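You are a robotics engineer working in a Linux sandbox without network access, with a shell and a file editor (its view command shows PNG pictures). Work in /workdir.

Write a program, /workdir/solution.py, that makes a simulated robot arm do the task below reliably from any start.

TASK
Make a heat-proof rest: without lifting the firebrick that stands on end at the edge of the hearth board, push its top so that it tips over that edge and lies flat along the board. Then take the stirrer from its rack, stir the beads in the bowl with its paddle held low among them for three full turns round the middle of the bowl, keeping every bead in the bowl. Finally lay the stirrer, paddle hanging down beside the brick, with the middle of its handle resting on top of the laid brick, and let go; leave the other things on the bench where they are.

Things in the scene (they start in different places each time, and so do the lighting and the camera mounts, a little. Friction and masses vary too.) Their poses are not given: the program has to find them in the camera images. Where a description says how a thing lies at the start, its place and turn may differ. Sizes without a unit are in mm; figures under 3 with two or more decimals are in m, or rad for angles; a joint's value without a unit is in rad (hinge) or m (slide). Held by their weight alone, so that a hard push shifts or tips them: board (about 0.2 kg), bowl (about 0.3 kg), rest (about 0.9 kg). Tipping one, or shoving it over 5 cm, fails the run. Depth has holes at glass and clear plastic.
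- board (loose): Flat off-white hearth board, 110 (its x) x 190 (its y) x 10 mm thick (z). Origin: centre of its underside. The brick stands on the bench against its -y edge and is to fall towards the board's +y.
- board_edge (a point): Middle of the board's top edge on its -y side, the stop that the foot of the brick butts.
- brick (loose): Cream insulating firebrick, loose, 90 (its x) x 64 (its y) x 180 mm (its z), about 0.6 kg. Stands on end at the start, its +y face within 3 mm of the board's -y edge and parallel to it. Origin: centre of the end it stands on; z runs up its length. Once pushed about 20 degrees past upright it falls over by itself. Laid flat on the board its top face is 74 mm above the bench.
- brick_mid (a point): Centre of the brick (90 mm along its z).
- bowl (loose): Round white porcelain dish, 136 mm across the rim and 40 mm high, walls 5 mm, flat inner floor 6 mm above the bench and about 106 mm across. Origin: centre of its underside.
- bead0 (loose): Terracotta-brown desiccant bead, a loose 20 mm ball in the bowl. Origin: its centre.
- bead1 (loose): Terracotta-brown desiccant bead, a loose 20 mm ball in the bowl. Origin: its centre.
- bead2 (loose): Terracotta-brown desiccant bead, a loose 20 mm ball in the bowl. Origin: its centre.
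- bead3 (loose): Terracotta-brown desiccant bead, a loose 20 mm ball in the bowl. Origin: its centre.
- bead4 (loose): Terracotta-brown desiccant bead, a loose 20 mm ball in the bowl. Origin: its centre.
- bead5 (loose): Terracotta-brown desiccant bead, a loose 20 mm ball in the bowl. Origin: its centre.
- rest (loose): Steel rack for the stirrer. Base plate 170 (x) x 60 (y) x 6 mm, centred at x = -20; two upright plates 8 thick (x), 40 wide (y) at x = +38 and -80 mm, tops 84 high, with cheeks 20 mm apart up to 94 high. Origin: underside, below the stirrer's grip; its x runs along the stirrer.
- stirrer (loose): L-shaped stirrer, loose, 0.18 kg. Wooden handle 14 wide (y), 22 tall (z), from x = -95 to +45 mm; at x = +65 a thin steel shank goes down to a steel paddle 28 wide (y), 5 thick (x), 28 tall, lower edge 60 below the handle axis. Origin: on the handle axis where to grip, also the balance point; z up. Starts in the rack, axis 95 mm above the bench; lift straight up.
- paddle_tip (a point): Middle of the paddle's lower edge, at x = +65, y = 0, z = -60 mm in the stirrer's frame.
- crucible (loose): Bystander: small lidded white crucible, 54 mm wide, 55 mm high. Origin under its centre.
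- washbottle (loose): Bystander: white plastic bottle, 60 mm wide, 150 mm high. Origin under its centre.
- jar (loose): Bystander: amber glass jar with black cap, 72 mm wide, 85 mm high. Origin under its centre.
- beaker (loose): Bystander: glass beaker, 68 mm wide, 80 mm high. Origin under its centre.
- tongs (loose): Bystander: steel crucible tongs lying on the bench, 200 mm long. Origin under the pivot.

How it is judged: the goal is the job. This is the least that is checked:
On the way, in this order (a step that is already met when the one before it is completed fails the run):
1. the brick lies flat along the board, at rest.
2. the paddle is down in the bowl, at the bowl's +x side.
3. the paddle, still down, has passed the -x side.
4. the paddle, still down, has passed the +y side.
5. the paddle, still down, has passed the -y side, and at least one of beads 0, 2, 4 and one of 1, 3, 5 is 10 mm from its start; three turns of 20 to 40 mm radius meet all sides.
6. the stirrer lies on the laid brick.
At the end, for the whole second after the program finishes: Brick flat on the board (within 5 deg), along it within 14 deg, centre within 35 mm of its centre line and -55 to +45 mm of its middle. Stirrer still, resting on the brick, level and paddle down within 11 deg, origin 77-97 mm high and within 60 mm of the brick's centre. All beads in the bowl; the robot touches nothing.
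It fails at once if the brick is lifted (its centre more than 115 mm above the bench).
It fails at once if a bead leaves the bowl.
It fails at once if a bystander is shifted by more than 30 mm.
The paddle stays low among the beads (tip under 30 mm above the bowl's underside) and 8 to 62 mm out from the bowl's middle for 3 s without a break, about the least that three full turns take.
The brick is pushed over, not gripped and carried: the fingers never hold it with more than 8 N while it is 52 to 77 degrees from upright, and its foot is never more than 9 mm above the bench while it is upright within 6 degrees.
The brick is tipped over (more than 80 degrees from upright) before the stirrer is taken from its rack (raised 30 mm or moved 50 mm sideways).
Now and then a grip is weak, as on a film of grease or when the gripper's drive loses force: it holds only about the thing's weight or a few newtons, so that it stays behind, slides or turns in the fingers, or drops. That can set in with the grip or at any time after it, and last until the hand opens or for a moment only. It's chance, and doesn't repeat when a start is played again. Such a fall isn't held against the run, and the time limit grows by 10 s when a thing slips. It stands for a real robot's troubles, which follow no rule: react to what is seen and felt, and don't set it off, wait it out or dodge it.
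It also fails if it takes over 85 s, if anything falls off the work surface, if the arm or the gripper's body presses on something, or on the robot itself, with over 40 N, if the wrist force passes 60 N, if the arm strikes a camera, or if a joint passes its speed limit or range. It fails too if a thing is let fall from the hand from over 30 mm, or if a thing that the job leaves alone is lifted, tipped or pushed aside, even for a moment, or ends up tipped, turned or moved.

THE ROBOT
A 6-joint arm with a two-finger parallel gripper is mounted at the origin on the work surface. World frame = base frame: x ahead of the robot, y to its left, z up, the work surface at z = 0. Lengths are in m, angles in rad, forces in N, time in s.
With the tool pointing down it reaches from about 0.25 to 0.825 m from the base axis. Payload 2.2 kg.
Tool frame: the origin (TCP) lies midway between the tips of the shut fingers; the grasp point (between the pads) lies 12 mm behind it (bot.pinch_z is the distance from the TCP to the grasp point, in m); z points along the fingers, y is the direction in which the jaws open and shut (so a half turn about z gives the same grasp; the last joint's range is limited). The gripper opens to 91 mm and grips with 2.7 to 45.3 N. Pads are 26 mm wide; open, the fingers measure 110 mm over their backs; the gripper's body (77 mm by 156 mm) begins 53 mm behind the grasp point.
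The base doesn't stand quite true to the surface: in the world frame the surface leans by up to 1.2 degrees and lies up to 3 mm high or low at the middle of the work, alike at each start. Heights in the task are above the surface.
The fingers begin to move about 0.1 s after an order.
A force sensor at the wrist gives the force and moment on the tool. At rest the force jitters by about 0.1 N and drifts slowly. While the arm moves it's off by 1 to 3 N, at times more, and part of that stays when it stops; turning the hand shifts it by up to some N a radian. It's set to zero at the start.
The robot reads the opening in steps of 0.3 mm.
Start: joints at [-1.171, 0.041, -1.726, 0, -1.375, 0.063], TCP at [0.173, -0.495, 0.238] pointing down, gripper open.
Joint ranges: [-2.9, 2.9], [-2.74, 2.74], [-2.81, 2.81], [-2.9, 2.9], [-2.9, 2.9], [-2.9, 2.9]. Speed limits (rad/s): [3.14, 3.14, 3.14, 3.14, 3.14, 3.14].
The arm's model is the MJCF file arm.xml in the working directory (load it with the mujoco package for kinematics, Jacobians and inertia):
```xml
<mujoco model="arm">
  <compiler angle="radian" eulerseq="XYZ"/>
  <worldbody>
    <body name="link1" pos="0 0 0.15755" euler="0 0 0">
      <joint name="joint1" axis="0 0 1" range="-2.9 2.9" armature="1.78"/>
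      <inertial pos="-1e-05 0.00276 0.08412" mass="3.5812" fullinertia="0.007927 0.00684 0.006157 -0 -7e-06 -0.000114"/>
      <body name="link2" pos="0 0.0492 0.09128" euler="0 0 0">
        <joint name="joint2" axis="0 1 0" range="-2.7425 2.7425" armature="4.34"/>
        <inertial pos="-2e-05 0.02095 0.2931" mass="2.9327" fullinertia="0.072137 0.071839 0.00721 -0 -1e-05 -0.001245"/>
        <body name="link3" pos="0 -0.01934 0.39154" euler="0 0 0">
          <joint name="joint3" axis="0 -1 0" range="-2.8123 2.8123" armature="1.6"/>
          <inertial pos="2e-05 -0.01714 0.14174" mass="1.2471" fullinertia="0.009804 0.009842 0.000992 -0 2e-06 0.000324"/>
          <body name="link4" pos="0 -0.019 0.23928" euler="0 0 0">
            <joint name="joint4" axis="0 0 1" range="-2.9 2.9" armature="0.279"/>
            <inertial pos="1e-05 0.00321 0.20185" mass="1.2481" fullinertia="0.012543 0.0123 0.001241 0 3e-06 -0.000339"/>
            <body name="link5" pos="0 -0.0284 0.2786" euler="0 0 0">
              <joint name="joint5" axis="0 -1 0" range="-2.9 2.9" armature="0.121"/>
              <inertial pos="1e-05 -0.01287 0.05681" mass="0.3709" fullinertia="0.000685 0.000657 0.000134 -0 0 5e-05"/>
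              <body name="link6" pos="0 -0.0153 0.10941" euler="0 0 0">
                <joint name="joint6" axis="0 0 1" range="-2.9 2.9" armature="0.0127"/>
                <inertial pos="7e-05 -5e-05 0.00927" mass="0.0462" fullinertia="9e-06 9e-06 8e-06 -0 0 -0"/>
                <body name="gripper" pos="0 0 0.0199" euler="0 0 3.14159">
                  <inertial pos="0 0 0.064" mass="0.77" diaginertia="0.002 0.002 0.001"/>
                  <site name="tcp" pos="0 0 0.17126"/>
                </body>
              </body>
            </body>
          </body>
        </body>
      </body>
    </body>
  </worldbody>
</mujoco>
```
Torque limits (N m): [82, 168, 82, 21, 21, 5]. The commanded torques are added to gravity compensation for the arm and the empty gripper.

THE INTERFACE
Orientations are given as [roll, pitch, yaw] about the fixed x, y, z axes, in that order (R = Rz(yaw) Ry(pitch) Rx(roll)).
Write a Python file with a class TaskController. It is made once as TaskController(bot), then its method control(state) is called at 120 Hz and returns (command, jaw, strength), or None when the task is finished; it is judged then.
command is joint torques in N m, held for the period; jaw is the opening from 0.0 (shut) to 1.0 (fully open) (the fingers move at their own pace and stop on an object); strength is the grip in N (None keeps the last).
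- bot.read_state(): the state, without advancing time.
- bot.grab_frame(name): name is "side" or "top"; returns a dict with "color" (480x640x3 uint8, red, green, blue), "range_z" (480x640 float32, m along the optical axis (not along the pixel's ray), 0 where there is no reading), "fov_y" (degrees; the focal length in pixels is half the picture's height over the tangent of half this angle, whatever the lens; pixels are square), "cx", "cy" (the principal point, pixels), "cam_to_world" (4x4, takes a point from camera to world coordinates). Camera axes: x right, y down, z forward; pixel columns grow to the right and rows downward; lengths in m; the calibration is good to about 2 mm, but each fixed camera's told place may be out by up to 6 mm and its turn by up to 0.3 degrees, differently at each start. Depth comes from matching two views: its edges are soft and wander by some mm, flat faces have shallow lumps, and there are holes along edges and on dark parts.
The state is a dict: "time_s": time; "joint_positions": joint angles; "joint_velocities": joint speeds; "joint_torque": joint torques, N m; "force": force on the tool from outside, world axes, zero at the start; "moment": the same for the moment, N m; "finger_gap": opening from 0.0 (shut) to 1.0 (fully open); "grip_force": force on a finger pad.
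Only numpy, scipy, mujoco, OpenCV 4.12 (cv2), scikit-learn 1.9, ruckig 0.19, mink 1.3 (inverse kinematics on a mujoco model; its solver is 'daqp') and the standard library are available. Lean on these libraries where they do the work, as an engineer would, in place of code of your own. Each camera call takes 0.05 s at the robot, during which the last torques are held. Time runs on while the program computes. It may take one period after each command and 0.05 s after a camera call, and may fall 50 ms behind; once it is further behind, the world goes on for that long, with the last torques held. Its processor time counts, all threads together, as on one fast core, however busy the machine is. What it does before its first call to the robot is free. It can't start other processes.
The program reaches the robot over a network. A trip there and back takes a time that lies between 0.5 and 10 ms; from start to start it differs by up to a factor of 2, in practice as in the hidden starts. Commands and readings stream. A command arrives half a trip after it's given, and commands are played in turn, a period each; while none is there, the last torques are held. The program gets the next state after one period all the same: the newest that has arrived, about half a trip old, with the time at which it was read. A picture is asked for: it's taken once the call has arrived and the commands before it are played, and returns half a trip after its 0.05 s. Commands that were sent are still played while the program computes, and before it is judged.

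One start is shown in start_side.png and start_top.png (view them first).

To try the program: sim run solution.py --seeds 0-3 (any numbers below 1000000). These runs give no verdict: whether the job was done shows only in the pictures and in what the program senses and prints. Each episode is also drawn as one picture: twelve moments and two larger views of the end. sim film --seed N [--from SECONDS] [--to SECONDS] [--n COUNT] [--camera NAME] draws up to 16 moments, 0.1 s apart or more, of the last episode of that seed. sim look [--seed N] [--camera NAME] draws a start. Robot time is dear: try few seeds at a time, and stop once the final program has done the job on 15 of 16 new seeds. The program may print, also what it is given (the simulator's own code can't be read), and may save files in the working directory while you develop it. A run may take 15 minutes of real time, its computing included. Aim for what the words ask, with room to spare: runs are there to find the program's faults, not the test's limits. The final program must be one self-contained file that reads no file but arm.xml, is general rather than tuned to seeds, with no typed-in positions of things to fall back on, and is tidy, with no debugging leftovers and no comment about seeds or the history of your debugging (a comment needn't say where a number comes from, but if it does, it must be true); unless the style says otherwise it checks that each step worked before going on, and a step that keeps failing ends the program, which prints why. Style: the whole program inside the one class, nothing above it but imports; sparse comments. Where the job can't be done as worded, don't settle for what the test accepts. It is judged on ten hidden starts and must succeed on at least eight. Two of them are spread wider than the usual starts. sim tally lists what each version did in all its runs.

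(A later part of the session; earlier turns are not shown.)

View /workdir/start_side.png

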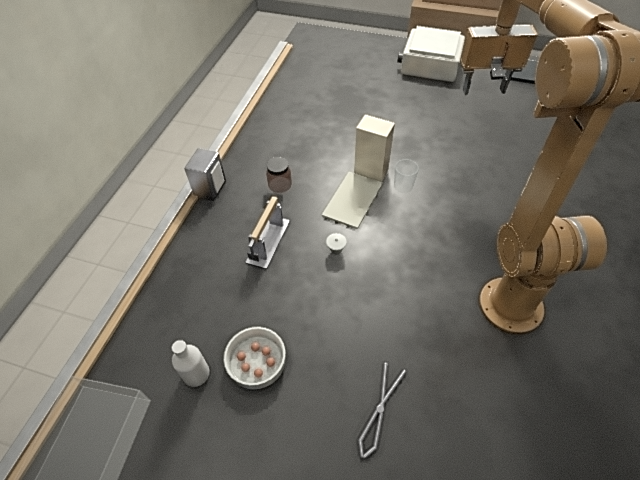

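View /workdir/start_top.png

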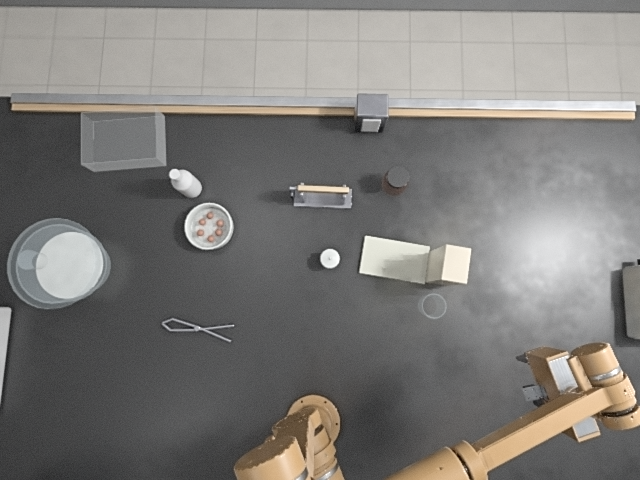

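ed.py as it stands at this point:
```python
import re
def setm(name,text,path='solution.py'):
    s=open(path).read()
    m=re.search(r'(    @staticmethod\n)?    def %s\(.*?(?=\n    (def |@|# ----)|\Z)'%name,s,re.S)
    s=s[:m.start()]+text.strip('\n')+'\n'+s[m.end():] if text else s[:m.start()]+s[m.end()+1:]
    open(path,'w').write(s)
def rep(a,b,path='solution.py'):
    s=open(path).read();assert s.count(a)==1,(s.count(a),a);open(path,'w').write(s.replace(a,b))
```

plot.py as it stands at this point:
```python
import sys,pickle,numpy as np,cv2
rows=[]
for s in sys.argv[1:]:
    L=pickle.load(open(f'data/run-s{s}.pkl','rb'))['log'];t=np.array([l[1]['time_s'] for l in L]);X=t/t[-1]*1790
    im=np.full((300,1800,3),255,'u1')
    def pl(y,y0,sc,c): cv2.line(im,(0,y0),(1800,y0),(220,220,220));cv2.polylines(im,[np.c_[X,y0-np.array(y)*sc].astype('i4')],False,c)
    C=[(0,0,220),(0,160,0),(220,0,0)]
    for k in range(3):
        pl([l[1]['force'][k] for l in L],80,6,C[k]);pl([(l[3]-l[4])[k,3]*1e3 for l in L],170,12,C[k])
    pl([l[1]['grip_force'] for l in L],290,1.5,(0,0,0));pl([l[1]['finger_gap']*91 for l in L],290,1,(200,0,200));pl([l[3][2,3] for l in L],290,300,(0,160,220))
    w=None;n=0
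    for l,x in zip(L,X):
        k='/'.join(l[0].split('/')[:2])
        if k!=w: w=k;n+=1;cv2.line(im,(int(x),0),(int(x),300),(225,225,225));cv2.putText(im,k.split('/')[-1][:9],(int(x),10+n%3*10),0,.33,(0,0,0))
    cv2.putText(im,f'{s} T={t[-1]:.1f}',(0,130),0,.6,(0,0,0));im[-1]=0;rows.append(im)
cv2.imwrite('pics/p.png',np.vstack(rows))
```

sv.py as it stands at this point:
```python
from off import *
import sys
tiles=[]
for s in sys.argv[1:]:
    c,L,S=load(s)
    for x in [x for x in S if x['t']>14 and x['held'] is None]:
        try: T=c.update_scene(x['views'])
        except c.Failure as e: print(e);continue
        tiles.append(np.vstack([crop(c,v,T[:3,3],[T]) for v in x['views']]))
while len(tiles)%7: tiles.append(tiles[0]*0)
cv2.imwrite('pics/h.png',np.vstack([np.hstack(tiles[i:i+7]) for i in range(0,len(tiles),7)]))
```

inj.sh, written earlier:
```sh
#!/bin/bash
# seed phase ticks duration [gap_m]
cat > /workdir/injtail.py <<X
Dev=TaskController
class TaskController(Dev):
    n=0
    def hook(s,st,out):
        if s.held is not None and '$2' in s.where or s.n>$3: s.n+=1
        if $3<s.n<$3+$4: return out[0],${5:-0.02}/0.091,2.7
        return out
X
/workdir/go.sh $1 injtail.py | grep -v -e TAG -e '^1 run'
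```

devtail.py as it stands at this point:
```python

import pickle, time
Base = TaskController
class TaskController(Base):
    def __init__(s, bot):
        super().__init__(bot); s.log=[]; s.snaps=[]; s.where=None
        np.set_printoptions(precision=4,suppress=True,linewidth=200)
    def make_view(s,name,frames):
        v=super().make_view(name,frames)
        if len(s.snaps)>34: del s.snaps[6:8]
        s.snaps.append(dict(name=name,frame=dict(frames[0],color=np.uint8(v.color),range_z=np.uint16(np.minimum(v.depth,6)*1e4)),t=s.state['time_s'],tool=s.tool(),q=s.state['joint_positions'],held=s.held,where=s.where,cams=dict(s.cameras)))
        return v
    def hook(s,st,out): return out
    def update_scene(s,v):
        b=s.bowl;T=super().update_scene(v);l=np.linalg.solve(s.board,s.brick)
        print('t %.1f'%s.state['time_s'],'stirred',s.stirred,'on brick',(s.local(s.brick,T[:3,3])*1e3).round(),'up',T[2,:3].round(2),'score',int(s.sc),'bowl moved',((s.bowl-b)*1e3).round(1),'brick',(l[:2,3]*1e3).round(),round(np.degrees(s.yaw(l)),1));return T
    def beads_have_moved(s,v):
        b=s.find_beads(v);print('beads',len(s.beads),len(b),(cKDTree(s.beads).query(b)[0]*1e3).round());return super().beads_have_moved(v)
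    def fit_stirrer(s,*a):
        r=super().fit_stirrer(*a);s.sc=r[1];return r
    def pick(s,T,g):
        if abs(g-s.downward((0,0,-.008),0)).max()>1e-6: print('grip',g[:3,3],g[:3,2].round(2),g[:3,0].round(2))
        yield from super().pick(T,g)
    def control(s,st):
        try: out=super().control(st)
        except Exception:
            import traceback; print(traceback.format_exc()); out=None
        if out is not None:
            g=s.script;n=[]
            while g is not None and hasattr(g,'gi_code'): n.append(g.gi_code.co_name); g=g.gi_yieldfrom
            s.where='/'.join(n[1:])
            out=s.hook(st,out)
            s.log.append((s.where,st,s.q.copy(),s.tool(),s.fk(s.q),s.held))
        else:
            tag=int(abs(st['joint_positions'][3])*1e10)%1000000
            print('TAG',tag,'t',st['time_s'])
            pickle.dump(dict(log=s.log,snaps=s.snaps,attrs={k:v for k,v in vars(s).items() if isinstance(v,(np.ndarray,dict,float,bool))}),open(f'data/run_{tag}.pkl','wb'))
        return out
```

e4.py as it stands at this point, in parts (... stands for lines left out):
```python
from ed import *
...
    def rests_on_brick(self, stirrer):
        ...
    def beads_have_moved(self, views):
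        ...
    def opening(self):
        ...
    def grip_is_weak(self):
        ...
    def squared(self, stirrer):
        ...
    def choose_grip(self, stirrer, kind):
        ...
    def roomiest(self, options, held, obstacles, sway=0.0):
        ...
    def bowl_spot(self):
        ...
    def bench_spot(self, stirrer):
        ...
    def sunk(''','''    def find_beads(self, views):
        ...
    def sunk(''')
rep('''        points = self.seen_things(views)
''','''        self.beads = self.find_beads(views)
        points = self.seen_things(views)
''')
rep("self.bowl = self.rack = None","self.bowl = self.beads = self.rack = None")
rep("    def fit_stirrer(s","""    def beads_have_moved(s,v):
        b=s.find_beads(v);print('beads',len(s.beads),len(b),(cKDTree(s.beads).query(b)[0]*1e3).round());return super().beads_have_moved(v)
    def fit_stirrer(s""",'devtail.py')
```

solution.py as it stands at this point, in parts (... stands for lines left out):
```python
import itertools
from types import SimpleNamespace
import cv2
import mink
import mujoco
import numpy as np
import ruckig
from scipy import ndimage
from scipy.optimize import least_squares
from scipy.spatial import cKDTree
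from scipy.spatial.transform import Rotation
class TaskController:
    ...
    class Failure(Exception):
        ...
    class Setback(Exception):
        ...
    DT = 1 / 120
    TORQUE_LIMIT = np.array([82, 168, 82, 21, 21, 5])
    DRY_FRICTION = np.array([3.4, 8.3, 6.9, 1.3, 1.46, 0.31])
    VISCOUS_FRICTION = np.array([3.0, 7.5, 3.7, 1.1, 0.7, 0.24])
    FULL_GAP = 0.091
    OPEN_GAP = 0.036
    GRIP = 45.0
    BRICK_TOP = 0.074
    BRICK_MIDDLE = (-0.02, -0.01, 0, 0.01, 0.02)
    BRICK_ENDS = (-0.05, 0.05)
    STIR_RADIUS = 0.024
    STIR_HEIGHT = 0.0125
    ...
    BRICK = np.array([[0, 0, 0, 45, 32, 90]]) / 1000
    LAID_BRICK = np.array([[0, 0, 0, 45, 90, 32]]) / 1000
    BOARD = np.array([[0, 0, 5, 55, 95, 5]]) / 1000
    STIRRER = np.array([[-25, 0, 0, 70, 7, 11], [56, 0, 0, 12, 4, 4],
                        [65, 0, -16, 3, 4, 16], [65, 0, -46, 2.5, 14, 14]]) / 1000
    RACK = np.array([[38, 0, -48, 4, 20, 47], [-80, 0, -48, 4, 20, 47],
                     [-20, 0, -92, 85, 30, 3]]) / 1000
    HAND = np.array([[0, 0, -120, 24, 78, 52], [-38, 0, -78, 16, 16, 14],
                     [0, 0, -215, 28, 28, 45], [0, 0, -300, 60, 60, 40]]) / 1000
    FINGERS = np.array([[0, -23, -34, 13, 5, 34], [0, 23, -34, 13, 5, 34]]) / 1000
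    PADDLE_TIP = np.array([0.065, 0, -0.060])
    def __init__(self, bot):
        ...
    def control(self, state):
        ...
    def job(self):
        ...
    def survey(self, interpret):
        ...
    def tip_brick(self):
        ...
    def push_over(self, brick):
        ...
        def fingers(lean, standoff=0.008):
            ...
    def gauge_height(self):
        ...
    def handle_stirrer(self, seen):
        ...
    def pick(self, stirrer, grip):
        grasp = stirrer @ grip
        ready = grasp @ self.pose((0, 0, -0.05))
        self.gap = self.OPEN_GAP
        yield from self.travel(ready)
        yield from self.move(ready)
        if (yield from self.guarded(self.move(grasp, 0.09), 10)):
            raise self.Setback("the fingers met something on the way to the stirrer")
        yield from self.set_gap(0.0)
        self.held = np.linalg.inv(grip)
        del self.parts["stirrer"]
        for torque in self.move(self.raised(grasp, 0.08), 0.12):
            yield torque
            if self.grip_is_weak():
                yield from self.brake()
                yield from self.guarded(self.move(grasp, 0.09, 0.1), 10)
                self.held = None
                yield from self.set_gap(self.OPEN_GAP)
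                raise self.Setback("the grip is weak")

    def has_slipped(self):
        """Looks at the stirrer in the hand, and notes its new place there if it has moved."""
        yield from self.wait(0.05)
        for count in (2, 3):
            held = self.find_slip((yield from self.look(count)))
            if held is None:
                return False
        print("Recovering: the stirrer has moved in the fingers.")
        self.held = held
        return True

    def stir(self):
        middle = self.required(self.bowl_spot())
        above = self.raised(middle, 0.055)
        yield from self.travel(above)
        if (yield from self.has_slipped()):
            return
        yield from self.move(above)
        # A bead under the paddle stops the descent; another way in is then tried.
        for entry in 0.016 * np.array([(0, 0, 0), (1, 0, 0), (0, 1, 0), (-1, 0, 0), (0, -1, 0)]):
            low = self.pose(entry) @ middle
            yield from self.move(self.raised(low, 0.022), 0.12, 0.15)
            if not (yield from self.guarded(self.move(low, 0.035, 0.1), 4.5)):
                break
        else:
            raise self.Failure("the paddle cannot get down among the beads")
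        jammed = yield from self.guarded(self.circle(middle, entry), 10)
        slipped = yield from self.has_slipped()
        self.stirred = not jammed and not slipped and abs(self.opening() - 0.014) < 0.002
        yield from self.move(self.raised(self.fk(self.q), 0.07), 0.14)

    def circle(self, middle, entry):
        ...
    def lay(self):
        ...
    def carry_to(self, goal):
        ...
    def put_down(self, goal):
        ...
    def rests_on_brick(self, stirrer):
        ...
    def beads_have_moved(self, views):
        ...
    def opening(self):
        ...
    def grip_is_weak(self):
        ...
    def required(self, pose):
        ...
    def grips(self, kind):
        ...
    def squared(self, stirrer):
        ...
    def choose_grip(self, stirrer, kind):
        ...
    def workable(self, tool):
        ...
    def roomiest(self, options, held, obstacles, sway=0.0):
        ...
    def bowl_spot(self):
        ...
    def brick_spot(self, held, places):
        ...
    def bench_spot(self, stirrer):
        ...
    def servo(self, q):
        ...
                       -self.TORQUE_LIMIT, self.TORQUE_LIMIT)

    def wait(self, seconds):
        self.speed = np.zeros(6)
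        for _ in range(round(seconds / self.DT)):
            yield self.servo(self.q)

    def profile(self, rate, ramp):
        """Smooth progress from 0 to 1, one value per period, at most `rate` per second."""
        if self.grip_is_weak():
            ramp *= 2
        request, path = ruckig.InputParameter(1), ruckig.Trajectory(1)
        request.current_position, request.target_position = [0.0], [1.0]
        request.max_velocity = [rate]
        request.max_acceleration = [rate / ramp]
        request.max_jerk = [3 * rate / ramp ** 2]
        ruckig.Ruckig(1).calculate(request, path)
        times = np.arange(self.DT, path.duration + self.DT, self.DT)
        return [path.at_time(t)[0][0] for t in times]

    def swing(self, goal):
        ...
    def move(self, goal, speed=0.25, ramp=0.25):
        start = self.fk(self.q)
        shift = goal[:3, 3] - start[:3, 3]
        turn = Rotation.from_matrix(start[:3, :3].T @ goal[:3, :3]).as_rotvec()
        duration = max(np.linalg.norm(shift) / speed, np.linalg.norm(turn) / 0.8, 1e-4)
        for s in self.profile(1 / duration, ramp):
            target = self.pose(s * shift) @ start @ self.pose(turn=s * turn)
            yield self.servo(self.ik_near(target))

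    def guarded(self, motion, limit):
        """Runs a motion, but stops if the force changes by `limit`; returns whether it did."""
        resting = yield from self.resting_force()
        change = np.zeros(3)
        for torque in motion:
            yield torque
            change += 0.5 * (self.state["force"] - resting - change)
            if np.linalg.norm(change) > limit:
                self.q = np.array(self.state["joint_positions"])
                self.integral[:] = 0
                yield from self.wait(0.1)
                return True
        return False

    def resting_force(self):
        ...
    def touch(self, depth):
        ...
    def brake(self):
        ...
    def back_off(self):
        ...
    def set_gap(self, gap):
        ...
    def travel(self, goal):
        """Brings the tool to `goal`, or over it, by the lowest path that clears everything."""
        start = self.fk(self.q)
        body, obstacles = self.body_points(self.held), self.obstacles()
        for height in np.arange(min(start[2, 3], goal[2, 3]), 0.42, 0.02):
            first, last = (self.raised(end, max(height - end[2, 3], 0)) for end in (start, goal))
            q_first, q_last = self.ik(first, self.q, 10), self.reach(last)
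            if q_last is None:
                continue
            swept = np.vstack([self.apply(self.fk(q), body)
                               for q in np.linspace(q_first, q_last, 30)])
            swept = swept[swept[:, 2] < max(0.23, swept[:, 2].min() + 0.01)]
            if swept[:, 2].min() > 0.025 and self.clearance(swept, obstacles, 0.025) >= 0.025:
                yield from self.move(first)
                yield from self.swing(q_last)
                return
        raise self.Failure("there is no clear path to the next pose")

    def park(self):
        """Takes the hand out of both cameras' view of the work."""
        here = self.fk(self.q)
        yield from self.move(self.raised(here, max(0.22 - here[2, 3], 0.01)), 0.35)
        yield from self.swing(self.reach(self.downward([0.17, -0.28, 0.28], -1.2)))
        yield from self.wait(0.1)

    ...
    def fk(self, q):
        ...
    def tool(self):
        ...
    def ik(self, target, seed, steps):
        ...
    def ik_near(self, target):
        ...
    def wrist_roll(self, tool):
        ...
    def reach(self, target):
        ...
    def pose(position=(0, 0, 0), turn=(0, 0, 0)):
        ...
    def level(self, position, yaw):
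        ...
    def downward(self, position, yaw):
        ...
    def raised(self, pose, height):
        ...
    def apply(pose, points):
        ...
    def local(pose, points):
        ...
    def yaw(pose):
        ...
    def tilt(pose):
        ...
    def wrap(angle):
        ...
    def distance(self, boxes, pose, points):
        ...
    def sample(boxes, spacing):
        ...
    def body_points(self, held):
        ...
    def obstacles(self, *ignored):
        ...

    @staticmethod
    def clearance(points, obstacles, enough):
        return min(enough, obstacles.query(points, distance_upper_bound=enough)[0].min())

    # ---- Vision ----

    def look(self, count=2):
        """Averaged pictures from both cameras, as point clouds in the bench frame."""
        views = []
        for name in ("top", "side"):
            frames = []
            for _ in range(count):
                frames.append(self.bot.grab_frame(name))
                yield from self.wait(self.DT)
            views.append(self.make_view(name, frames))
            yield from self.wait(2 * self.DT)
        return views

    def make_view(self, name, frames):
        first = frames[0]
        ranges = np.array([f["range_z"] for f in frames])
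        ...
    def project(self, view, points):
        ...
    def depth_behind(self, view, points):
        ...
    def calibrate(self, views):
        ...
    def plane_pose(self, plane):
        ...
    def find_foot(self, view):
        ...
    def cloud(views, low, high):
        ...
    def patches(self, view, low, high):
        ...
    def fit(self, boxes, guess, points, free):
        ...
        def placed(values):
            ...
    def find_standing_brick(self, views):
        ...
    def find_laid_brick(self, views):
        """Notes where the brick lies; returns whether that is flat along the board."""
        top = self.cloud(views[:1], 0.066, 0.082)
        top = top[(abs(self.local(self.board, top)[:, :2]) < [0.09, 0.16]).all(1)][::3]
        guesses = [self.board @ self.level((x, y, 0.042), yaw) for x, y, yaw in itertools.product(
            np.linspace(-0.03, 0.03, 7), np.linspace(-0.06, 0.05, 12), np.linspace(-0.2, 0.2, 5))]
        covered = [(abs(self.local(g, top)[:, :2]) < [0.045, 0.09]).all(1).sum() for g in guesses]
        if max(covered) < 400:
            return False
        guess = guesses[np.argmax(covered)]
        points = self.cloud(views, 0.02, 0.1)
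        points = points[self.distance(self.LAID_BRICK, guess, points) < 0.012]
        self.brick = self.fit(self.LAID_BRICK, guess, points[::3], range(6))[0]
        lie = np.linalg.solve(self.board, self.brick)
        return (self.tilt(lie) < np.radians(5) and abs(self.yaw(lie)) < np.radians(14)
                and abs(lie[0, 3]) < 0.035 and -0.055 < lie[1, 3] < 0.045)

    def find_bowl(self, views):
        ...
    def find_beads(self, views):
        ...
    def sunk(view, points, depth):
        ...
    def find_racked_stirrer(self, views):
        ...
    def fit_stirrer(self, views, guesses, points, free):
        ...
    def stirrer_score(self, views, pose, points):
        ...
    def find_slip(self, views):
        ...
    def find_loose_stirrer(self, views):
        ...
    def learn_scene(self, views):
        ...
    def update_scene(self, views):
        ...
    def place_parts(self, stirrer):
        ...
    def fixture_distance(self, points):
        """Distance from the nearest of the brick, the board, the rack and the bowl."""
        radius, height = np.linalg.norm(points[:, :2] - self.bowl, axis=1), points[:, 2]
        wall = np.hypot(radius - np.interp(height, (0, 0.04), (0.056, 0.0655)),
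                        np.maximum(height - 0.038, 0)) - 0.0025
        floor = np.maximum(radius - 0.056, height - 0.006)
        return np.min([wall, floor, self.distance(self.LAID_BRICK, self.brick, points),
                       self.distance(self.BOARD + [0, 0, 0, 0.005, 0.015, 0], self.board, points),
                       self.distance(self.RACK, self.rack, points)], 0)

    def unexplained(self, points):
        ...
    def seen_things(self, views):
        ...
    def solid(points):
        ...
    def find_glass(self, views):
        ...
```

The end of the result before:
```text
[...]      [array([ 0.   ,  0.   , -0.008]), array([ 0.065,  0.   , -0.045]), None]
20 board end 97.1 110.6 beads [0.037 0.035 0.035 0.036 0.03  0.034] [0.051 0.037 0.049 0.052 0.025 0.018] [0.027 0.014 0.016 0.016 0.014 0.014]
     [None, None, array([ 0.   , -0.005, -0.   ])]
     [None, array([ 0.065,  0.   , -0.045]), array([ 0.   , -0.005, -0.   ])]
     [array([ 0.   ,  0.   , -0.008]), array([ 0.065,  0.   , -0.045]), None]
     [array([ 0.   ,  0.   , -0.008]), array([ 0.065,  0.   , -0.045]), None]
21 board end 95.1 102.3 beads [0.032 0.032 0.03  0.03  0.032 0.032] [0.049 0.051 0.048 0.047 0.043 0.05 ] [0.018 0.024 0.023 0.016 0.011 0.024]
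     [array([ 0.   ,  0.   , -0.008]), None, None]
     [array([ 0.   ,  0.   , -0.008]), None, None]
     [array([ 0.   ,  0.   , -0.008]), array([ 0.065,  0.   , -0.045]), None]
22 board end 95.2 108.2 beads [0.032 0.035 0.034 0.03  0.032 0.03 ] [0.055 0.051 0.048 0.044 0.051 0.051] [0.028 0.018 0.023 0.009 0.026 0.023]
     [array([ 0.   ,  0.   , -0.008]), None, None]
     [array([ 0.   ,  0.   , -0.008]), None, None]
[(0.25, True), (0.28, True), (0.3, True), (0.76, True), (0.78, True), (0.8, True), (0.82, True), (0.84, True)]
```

```bash
cd /workdir; python - <<'E'
from ed import *
rep('''        lie = np.linalg.solve(self.board, self.brick)
''','''        # The falling brick slides the board along; its far end is where bare bench begins.
        x, y, _ = self.local(self.board, self.cloud(views, -0.01, 0.003)).T
        bare = y[(abs(x) < 0.04) & (y > 0.06) & (y < 0.16)]
        if len(bare) > 100:
            self.board = self.board @ self.pose((0, np.percentile(bare, 2) - 0.098, 0))
        lie = np.linalg.solve(self.board, self.brick)
''')
rep('"""Notes where the brick lies; returns whether that is flat along the board."""','"""Notes where brick and board lie; returns whether the one is flat along the other."""')
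rep("[0, 0, 0, 0.005, 0.015, 0]","[0, 0, 0, 0.005, 0.005, 0]")
E
./inj.sh 23 lay/travel/swing 110 25; ./inj.sh 24 stir/travel/swing 45 25;  ./inj.sh 25 stir/guarded 300 9 0.0146; ./inj.sh 26 stir/travel/swing 30 1900 0.0; python plot.py 23 24 25 26; python sv.py 23 24 25 26
```

View /workdir/pics/h.png

```text
seed 23: stopped at 36.61 s: joint 4 passed its speed limit (36.61 s, 0.76 s of it while the program computed)
  peaks : {'wrist_N': 7.9, 'joint_speed': 1.13}
    Recovering: the stirrer slipped out of the fingers.
    t 36.1 stirred True on brick [ 187. -199.   -6.] up [ 0.29 -0.02  0.96] score 546 bowl moved [ 0.  -0.1] brick [ -1. -28.] 0.1
seed 23 drawn, picture: /workdir/pics/film_27_23.png
seed 24: ran (46.72 s, 1.24 s of it while the program computed)
  peaks : {'wrist_N': 5.28, 'joint_speed': 0.61}
    Recovering: the stirrer slipped out of the fingers.
    t 20.2 stirred False on brick [-97. 337.  -5.] up [0.33 0.01 0.94] score 767 bowl moved [ 0.1 -0.3] brick [  2. -30.] 0.8
    t 44.5 stirred True on brick [15. 25. 41.] up [-0.01 -0.05  1.  ] score 649 bowl moved [-0.1 -0.2] brick [  1. -30.] 0.8
    beads 6 6 [24. 16. 18. 25. 26. 20.]
    Done.
seed 24 drawn, picture: /workdir/pics/film_28_24.png
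seed 25: ran (68.13 s, 1.45 s of it while the program computed)
  peaks : {'wrist_N': 14.55, 'joint_speed': 0.61}
    Recovering: the stirrer has moved in the fingers.
    t 39.5 stirred False on brick [-10.  -1.  42.] up [-0.01 -0.01  1.  ] score 707 bowl moved [ 0.1 -0.2] brick [ -1. -35.] -0.5
    grip [ 0.     0.    -0.008] [ 0.  0. -1.] [-1.  0.  0.]
    t 65.8 stirred True on brick [-12.  -1.  42.] up [-0.01 -0.04  1.  ] score 724 bowl moved [-0.6 -0.6] brick [ -1. -34.] -0.5
    beads 6 6 [19. 16. 13. 20. 18. 28.]
    Done.
seed 25 drawn, picture: /workdir/pics/film_29_25.png
seed 26: ran (44.5 s, 0.98 s of it while the program computed)
  peaks : {'wrist_N': 7.51, 'joint_speed': 0.61}
    t 42.2 stirred True on brick [-12.   1.  42.] up [-0.    0.05  1.  ] score 803 bowl moved [-0.1 -0.1] brick [ -1. -32.] -0.0
    beads 6 6 [24. 20. 18. 10. 17. 27.]
    Done.
seed 26 drawn, picture: /workdir/pics/film_30_26.png
Traceback (most recent call last):
  File "/workdir/plot.py", line 4, in <module>
    L=pickle.load(open(f'data/run-s{s}.pkl','rb'))['log'];t=np.array([l[1]['time_s'] for l in L]);X=t/t[-1]*1790
                  ~~~~^^^^^^^^^^^^^^^^^^^^^^^^^^^
FileNotFoundError: [Errno 2] No such file or directory: 'data/run-s23.pkl'
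Traceback (most recent call last):
  File "/workdir/sv.py", line 5, in <module>
    c,L,S=load(s)
          ~~~~^^^
  File "/workdir/off.py", line 15, in load
    R=pickle.load(open(f'data/run-s{s}.pkl','rb'));c=TC(None);vars(c).update(R['attrs']);S=[]
                  ~~~~^^^^^^^^^^^^^^^^^^^^^^^^^^^
FileNotFoundError: [Errno 2] No such file or directory: 'data/run-s23.pkl'
```

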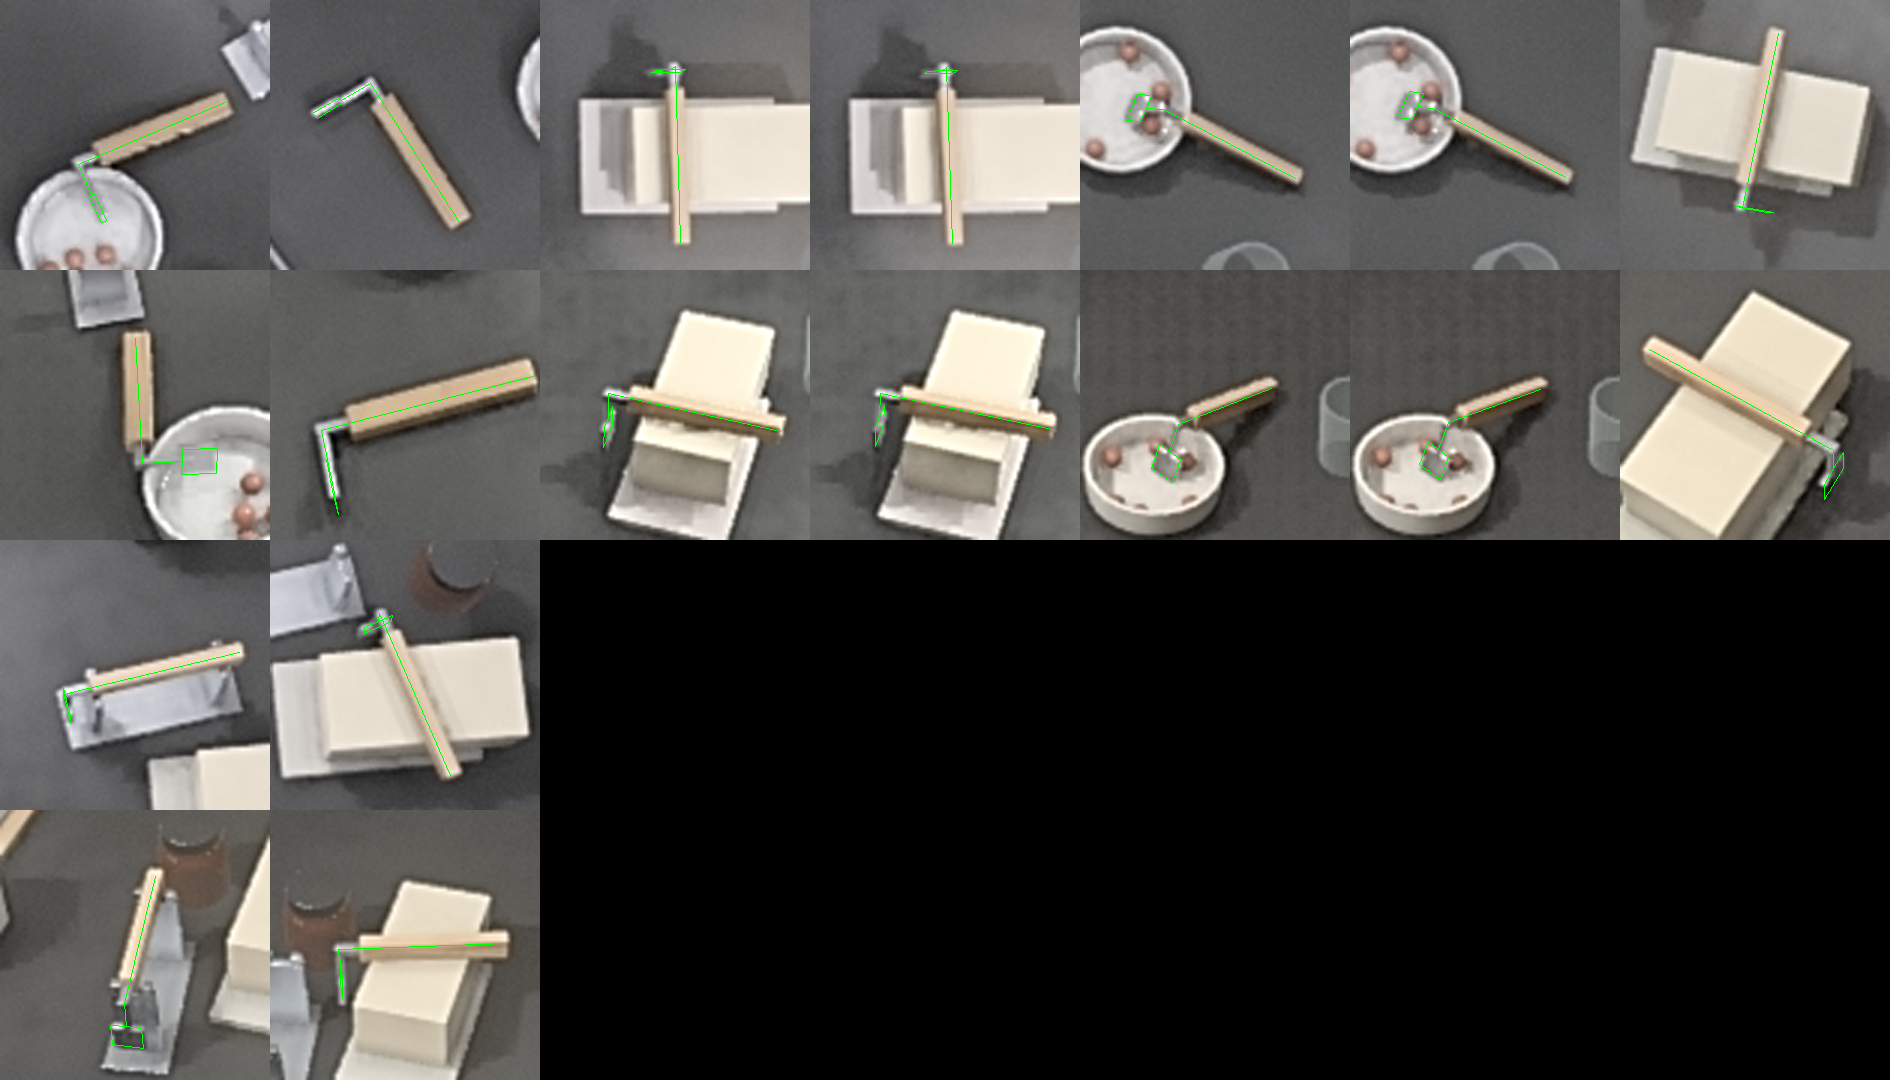

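```bash
cd /workdir; python - <<'E'
from ed import *
rep('''    def profile(self''','''    def rest(self):
        """Stops and leaves the arm to its friction, as torques are held during long computing."""
        yield from self.wait(0.06)
        for torque in self.wait(0.5):
            if abs(self.state["joint_velocities"]).max() < 0.02:
                break
            yield torque
        self.integral[:] = 0
        yield np.zeros(6)

    def profile(self''')
setm('look','''
    def look(self, count=2):
        """Averaged pictures from both cameras, as point clouds in the bench frame."""
        yield from self.rest()
        views = []
        for name in ("top", "side"):
            views.append(self.make_view(name, [self.bot.grab_frame(name) for _ in range(count)]))
            yield np.zeros(6)
        return views
''')
rep('''        start = self.fk(self.q)
        body, obstacles''','''        yield from self.rest()
        start = self.fk(self.q)
        body, obstacles''')
rep('''                raise self.Setback("the grip is weak")
''','''                raise self.Setback("the grip is weak")
        yield from self.rest()
''')
rep('''0.07), 0.14)
''','''0.07), 0.14)
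        yield from self.rest()
''')
rep("        yield from self.wait(0.05)\n","")
rep("""-1.2)))
        yield from self.wait(0.1)
""","""-1.2)))
""")
rep("            s.log.append(","""            if s.log and st['time_s']-s.log[-1][1]['time_s']>.03 and (abs(s.last[0]).max()>0 or abs(s.last[1]).max()>0 and abs(st['joint_velocities']).max()>.05) and abs(s.last[1]).max()>0: print('STALL',s.where,st['time_s']-s.log[-1][1]['time_s'])
            s.last=[out[0],getattr(s,'last',[out[0]])[0]]
            s.log.append(""",'devtail.py')
E
./inj.sh 23 lay/travel/swing 110 25; ./inj.sh 20 stir/travel/swing 70 25; ./inj.sh 27 lay/travel/swing 150 25; ./inj.sh 28 stir/travel/swing 20 25;  python sv.py 23 20 27 28; python plot.py 25 23 20 27 28
```

View /workdir/pics/h.png

View /workdir/pics/p.png

```text
seed 23: ran (52.06 s, 1.3 s of it while the program computed)
  peaks : {'wrist_N': 7.82, 'joint_speed': 0.61}
    Recovering: the stirrer slipped out of the fingers.
    t 36.1 stirred True on brick [ 186. -198.   -5.] up [ 0.29 -0.04  0.96] score 535 bowl moved [ 0.  -0.1] brick [ -1. -33.] 0.6
    t 49.7 stirred True on brick [-13.   0.  42.] up [-0.01  0.    1.  ] score 873 bowl moved [-0.2  0.1] brick [ -1. -34.] 0.6
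    beads 6 6 [21. 26. 18. 22. 12. 14.]
    Done.
seed 23 drawn, picture: /workdir/pics/film_31_23.png
seed 20: ran (89.93 s, 3.01 s of it while the program computed)
  peaks : {'wrist_N': 9.52, 'joint_speed': 0.62}
    Recovering: the grip is weak.
    t 19.0 stirred False on brick [280. 189.  49.] up [-0.01  0.05  1.  ] score 433 bowl moved [0.2 0.5] brick [ -2. -29.] 0.1
    Recovering: the stirrer slipped out of the fingers.
    t 28.7 stirred False on brick [178. 338. -14.] up [0.23 0.97 0.09] score 877 bowl moved [-0.  -0.4] brick [ -2. -29.] 0.6
    grip [ 0.    -0.005 -0.   ] [ 0. -1.  0.] [1. 0. 0.]
    Recovering: the grip is weak.
    t 36.7 stirred False on brick [177. 340. -17.] up [0.23 0.97 0.11] score 840 bowl moved [ 0.1 -0.1] brick [ -2. -30.] 0.3
    grip [ 0.    -0.005 -0.   ] [ 0. -1.  0.] [1. 0. 0.]
    t 49.6 stirred False on brick [ 62. 522. -36.] up [ 0.01  0.99 -0.15] score 1199 bowl moved [0.2 0.3] brick [ -2. -30.] 0.3
    grip [ 0.065  0.    -0.045] [ 0.   -0.74 -0.67] [ 0.    0.67 -0.74]
    t 63.8 stirred False on brick [15. 52. 42.] up [-0.01 -0.05  1.  ] score 646 bowl moved [-0.1 -0.1] brick [ -2. -30.] 0.6
    t 87.5 stirred True on brick [13. -1. 41.] up [-0.01 -0.07  1.  ] score 615 bowl moved [-0.2  0.1] brick [ -2. -29.] 0.4
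    beads 6 6 [21. 18. 18. 23. 18. 24.]
    Done.
seed 20 drawn, picture: /workdir/pics/film_32_20.png
seed 27: ran (35.46 s, 0.78 s of it while the program computed)
  peaks : {'wrist_N': 5.17, 'joint_speed': 0.61}
    Recovering: the stirrer has moved in the fingers.
    Recovering: the stirrer slipped out of the fingers.
    t 33.3 stirred True on brick [17. 22. 41.] up [-0.01 -0.04  1.  ] score 668 bowl moved [-0.4 -0. ] brick [  3. -33.] 0.3
    beads 6 6 [14. 22. 29. 24.  6. 18.]
    Done.
seed 27 drawn, picture: /workdir/pics/film_33_27.png
seed 28: ran (78.23 s, 2.45 s of it while the program computed)
  peaks : {'wrist_N': 7.26, 'joint_speed': 0.61}
    Recovering: the stirrer slipped out of the fingers.
    t 22.2 stirred False on brick [  89. -247.  -35.] up [-0.    0.97 -0.24] score 907 bowl moved [-0.4 -0.4] brick [  4. -33.] -1.0
    grip [ 0.    -0.005 -0.   ] [ 0. -1.  0.] [1. 0. 0.]
    t 34.2 stirred False on brick [ -47. -223.  -35.] up [-0.01  0.98 -0.19] score 978 bowl moved [-0.1  0.1] brick [  4. -33.] -1.0
    grip [ 0.065  0.    -0.045] [ 0.   -0.74 -0.67] [ 0.    0.67 -0.74]
    t 49.1 stirred False on brick [-12. -49.  42.] up [0.01 0.02 1.  ] score 828 bowl moved [-0.2  0.2] brick [  4. -33.] -1.0
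    t 75.8 stirred True on brick [-13.   1.  43.] up [-0.01  0.08  1.  ] score 915 bowl moved [ 0.2 -0. ] brick [  4. -33.] -1.0
    beads 6 6 [ 6. 22. 27.  6. 14. 20.]
    Done.
seed 28 drawn, picture: /workdir/pics/film_34_28.png
```

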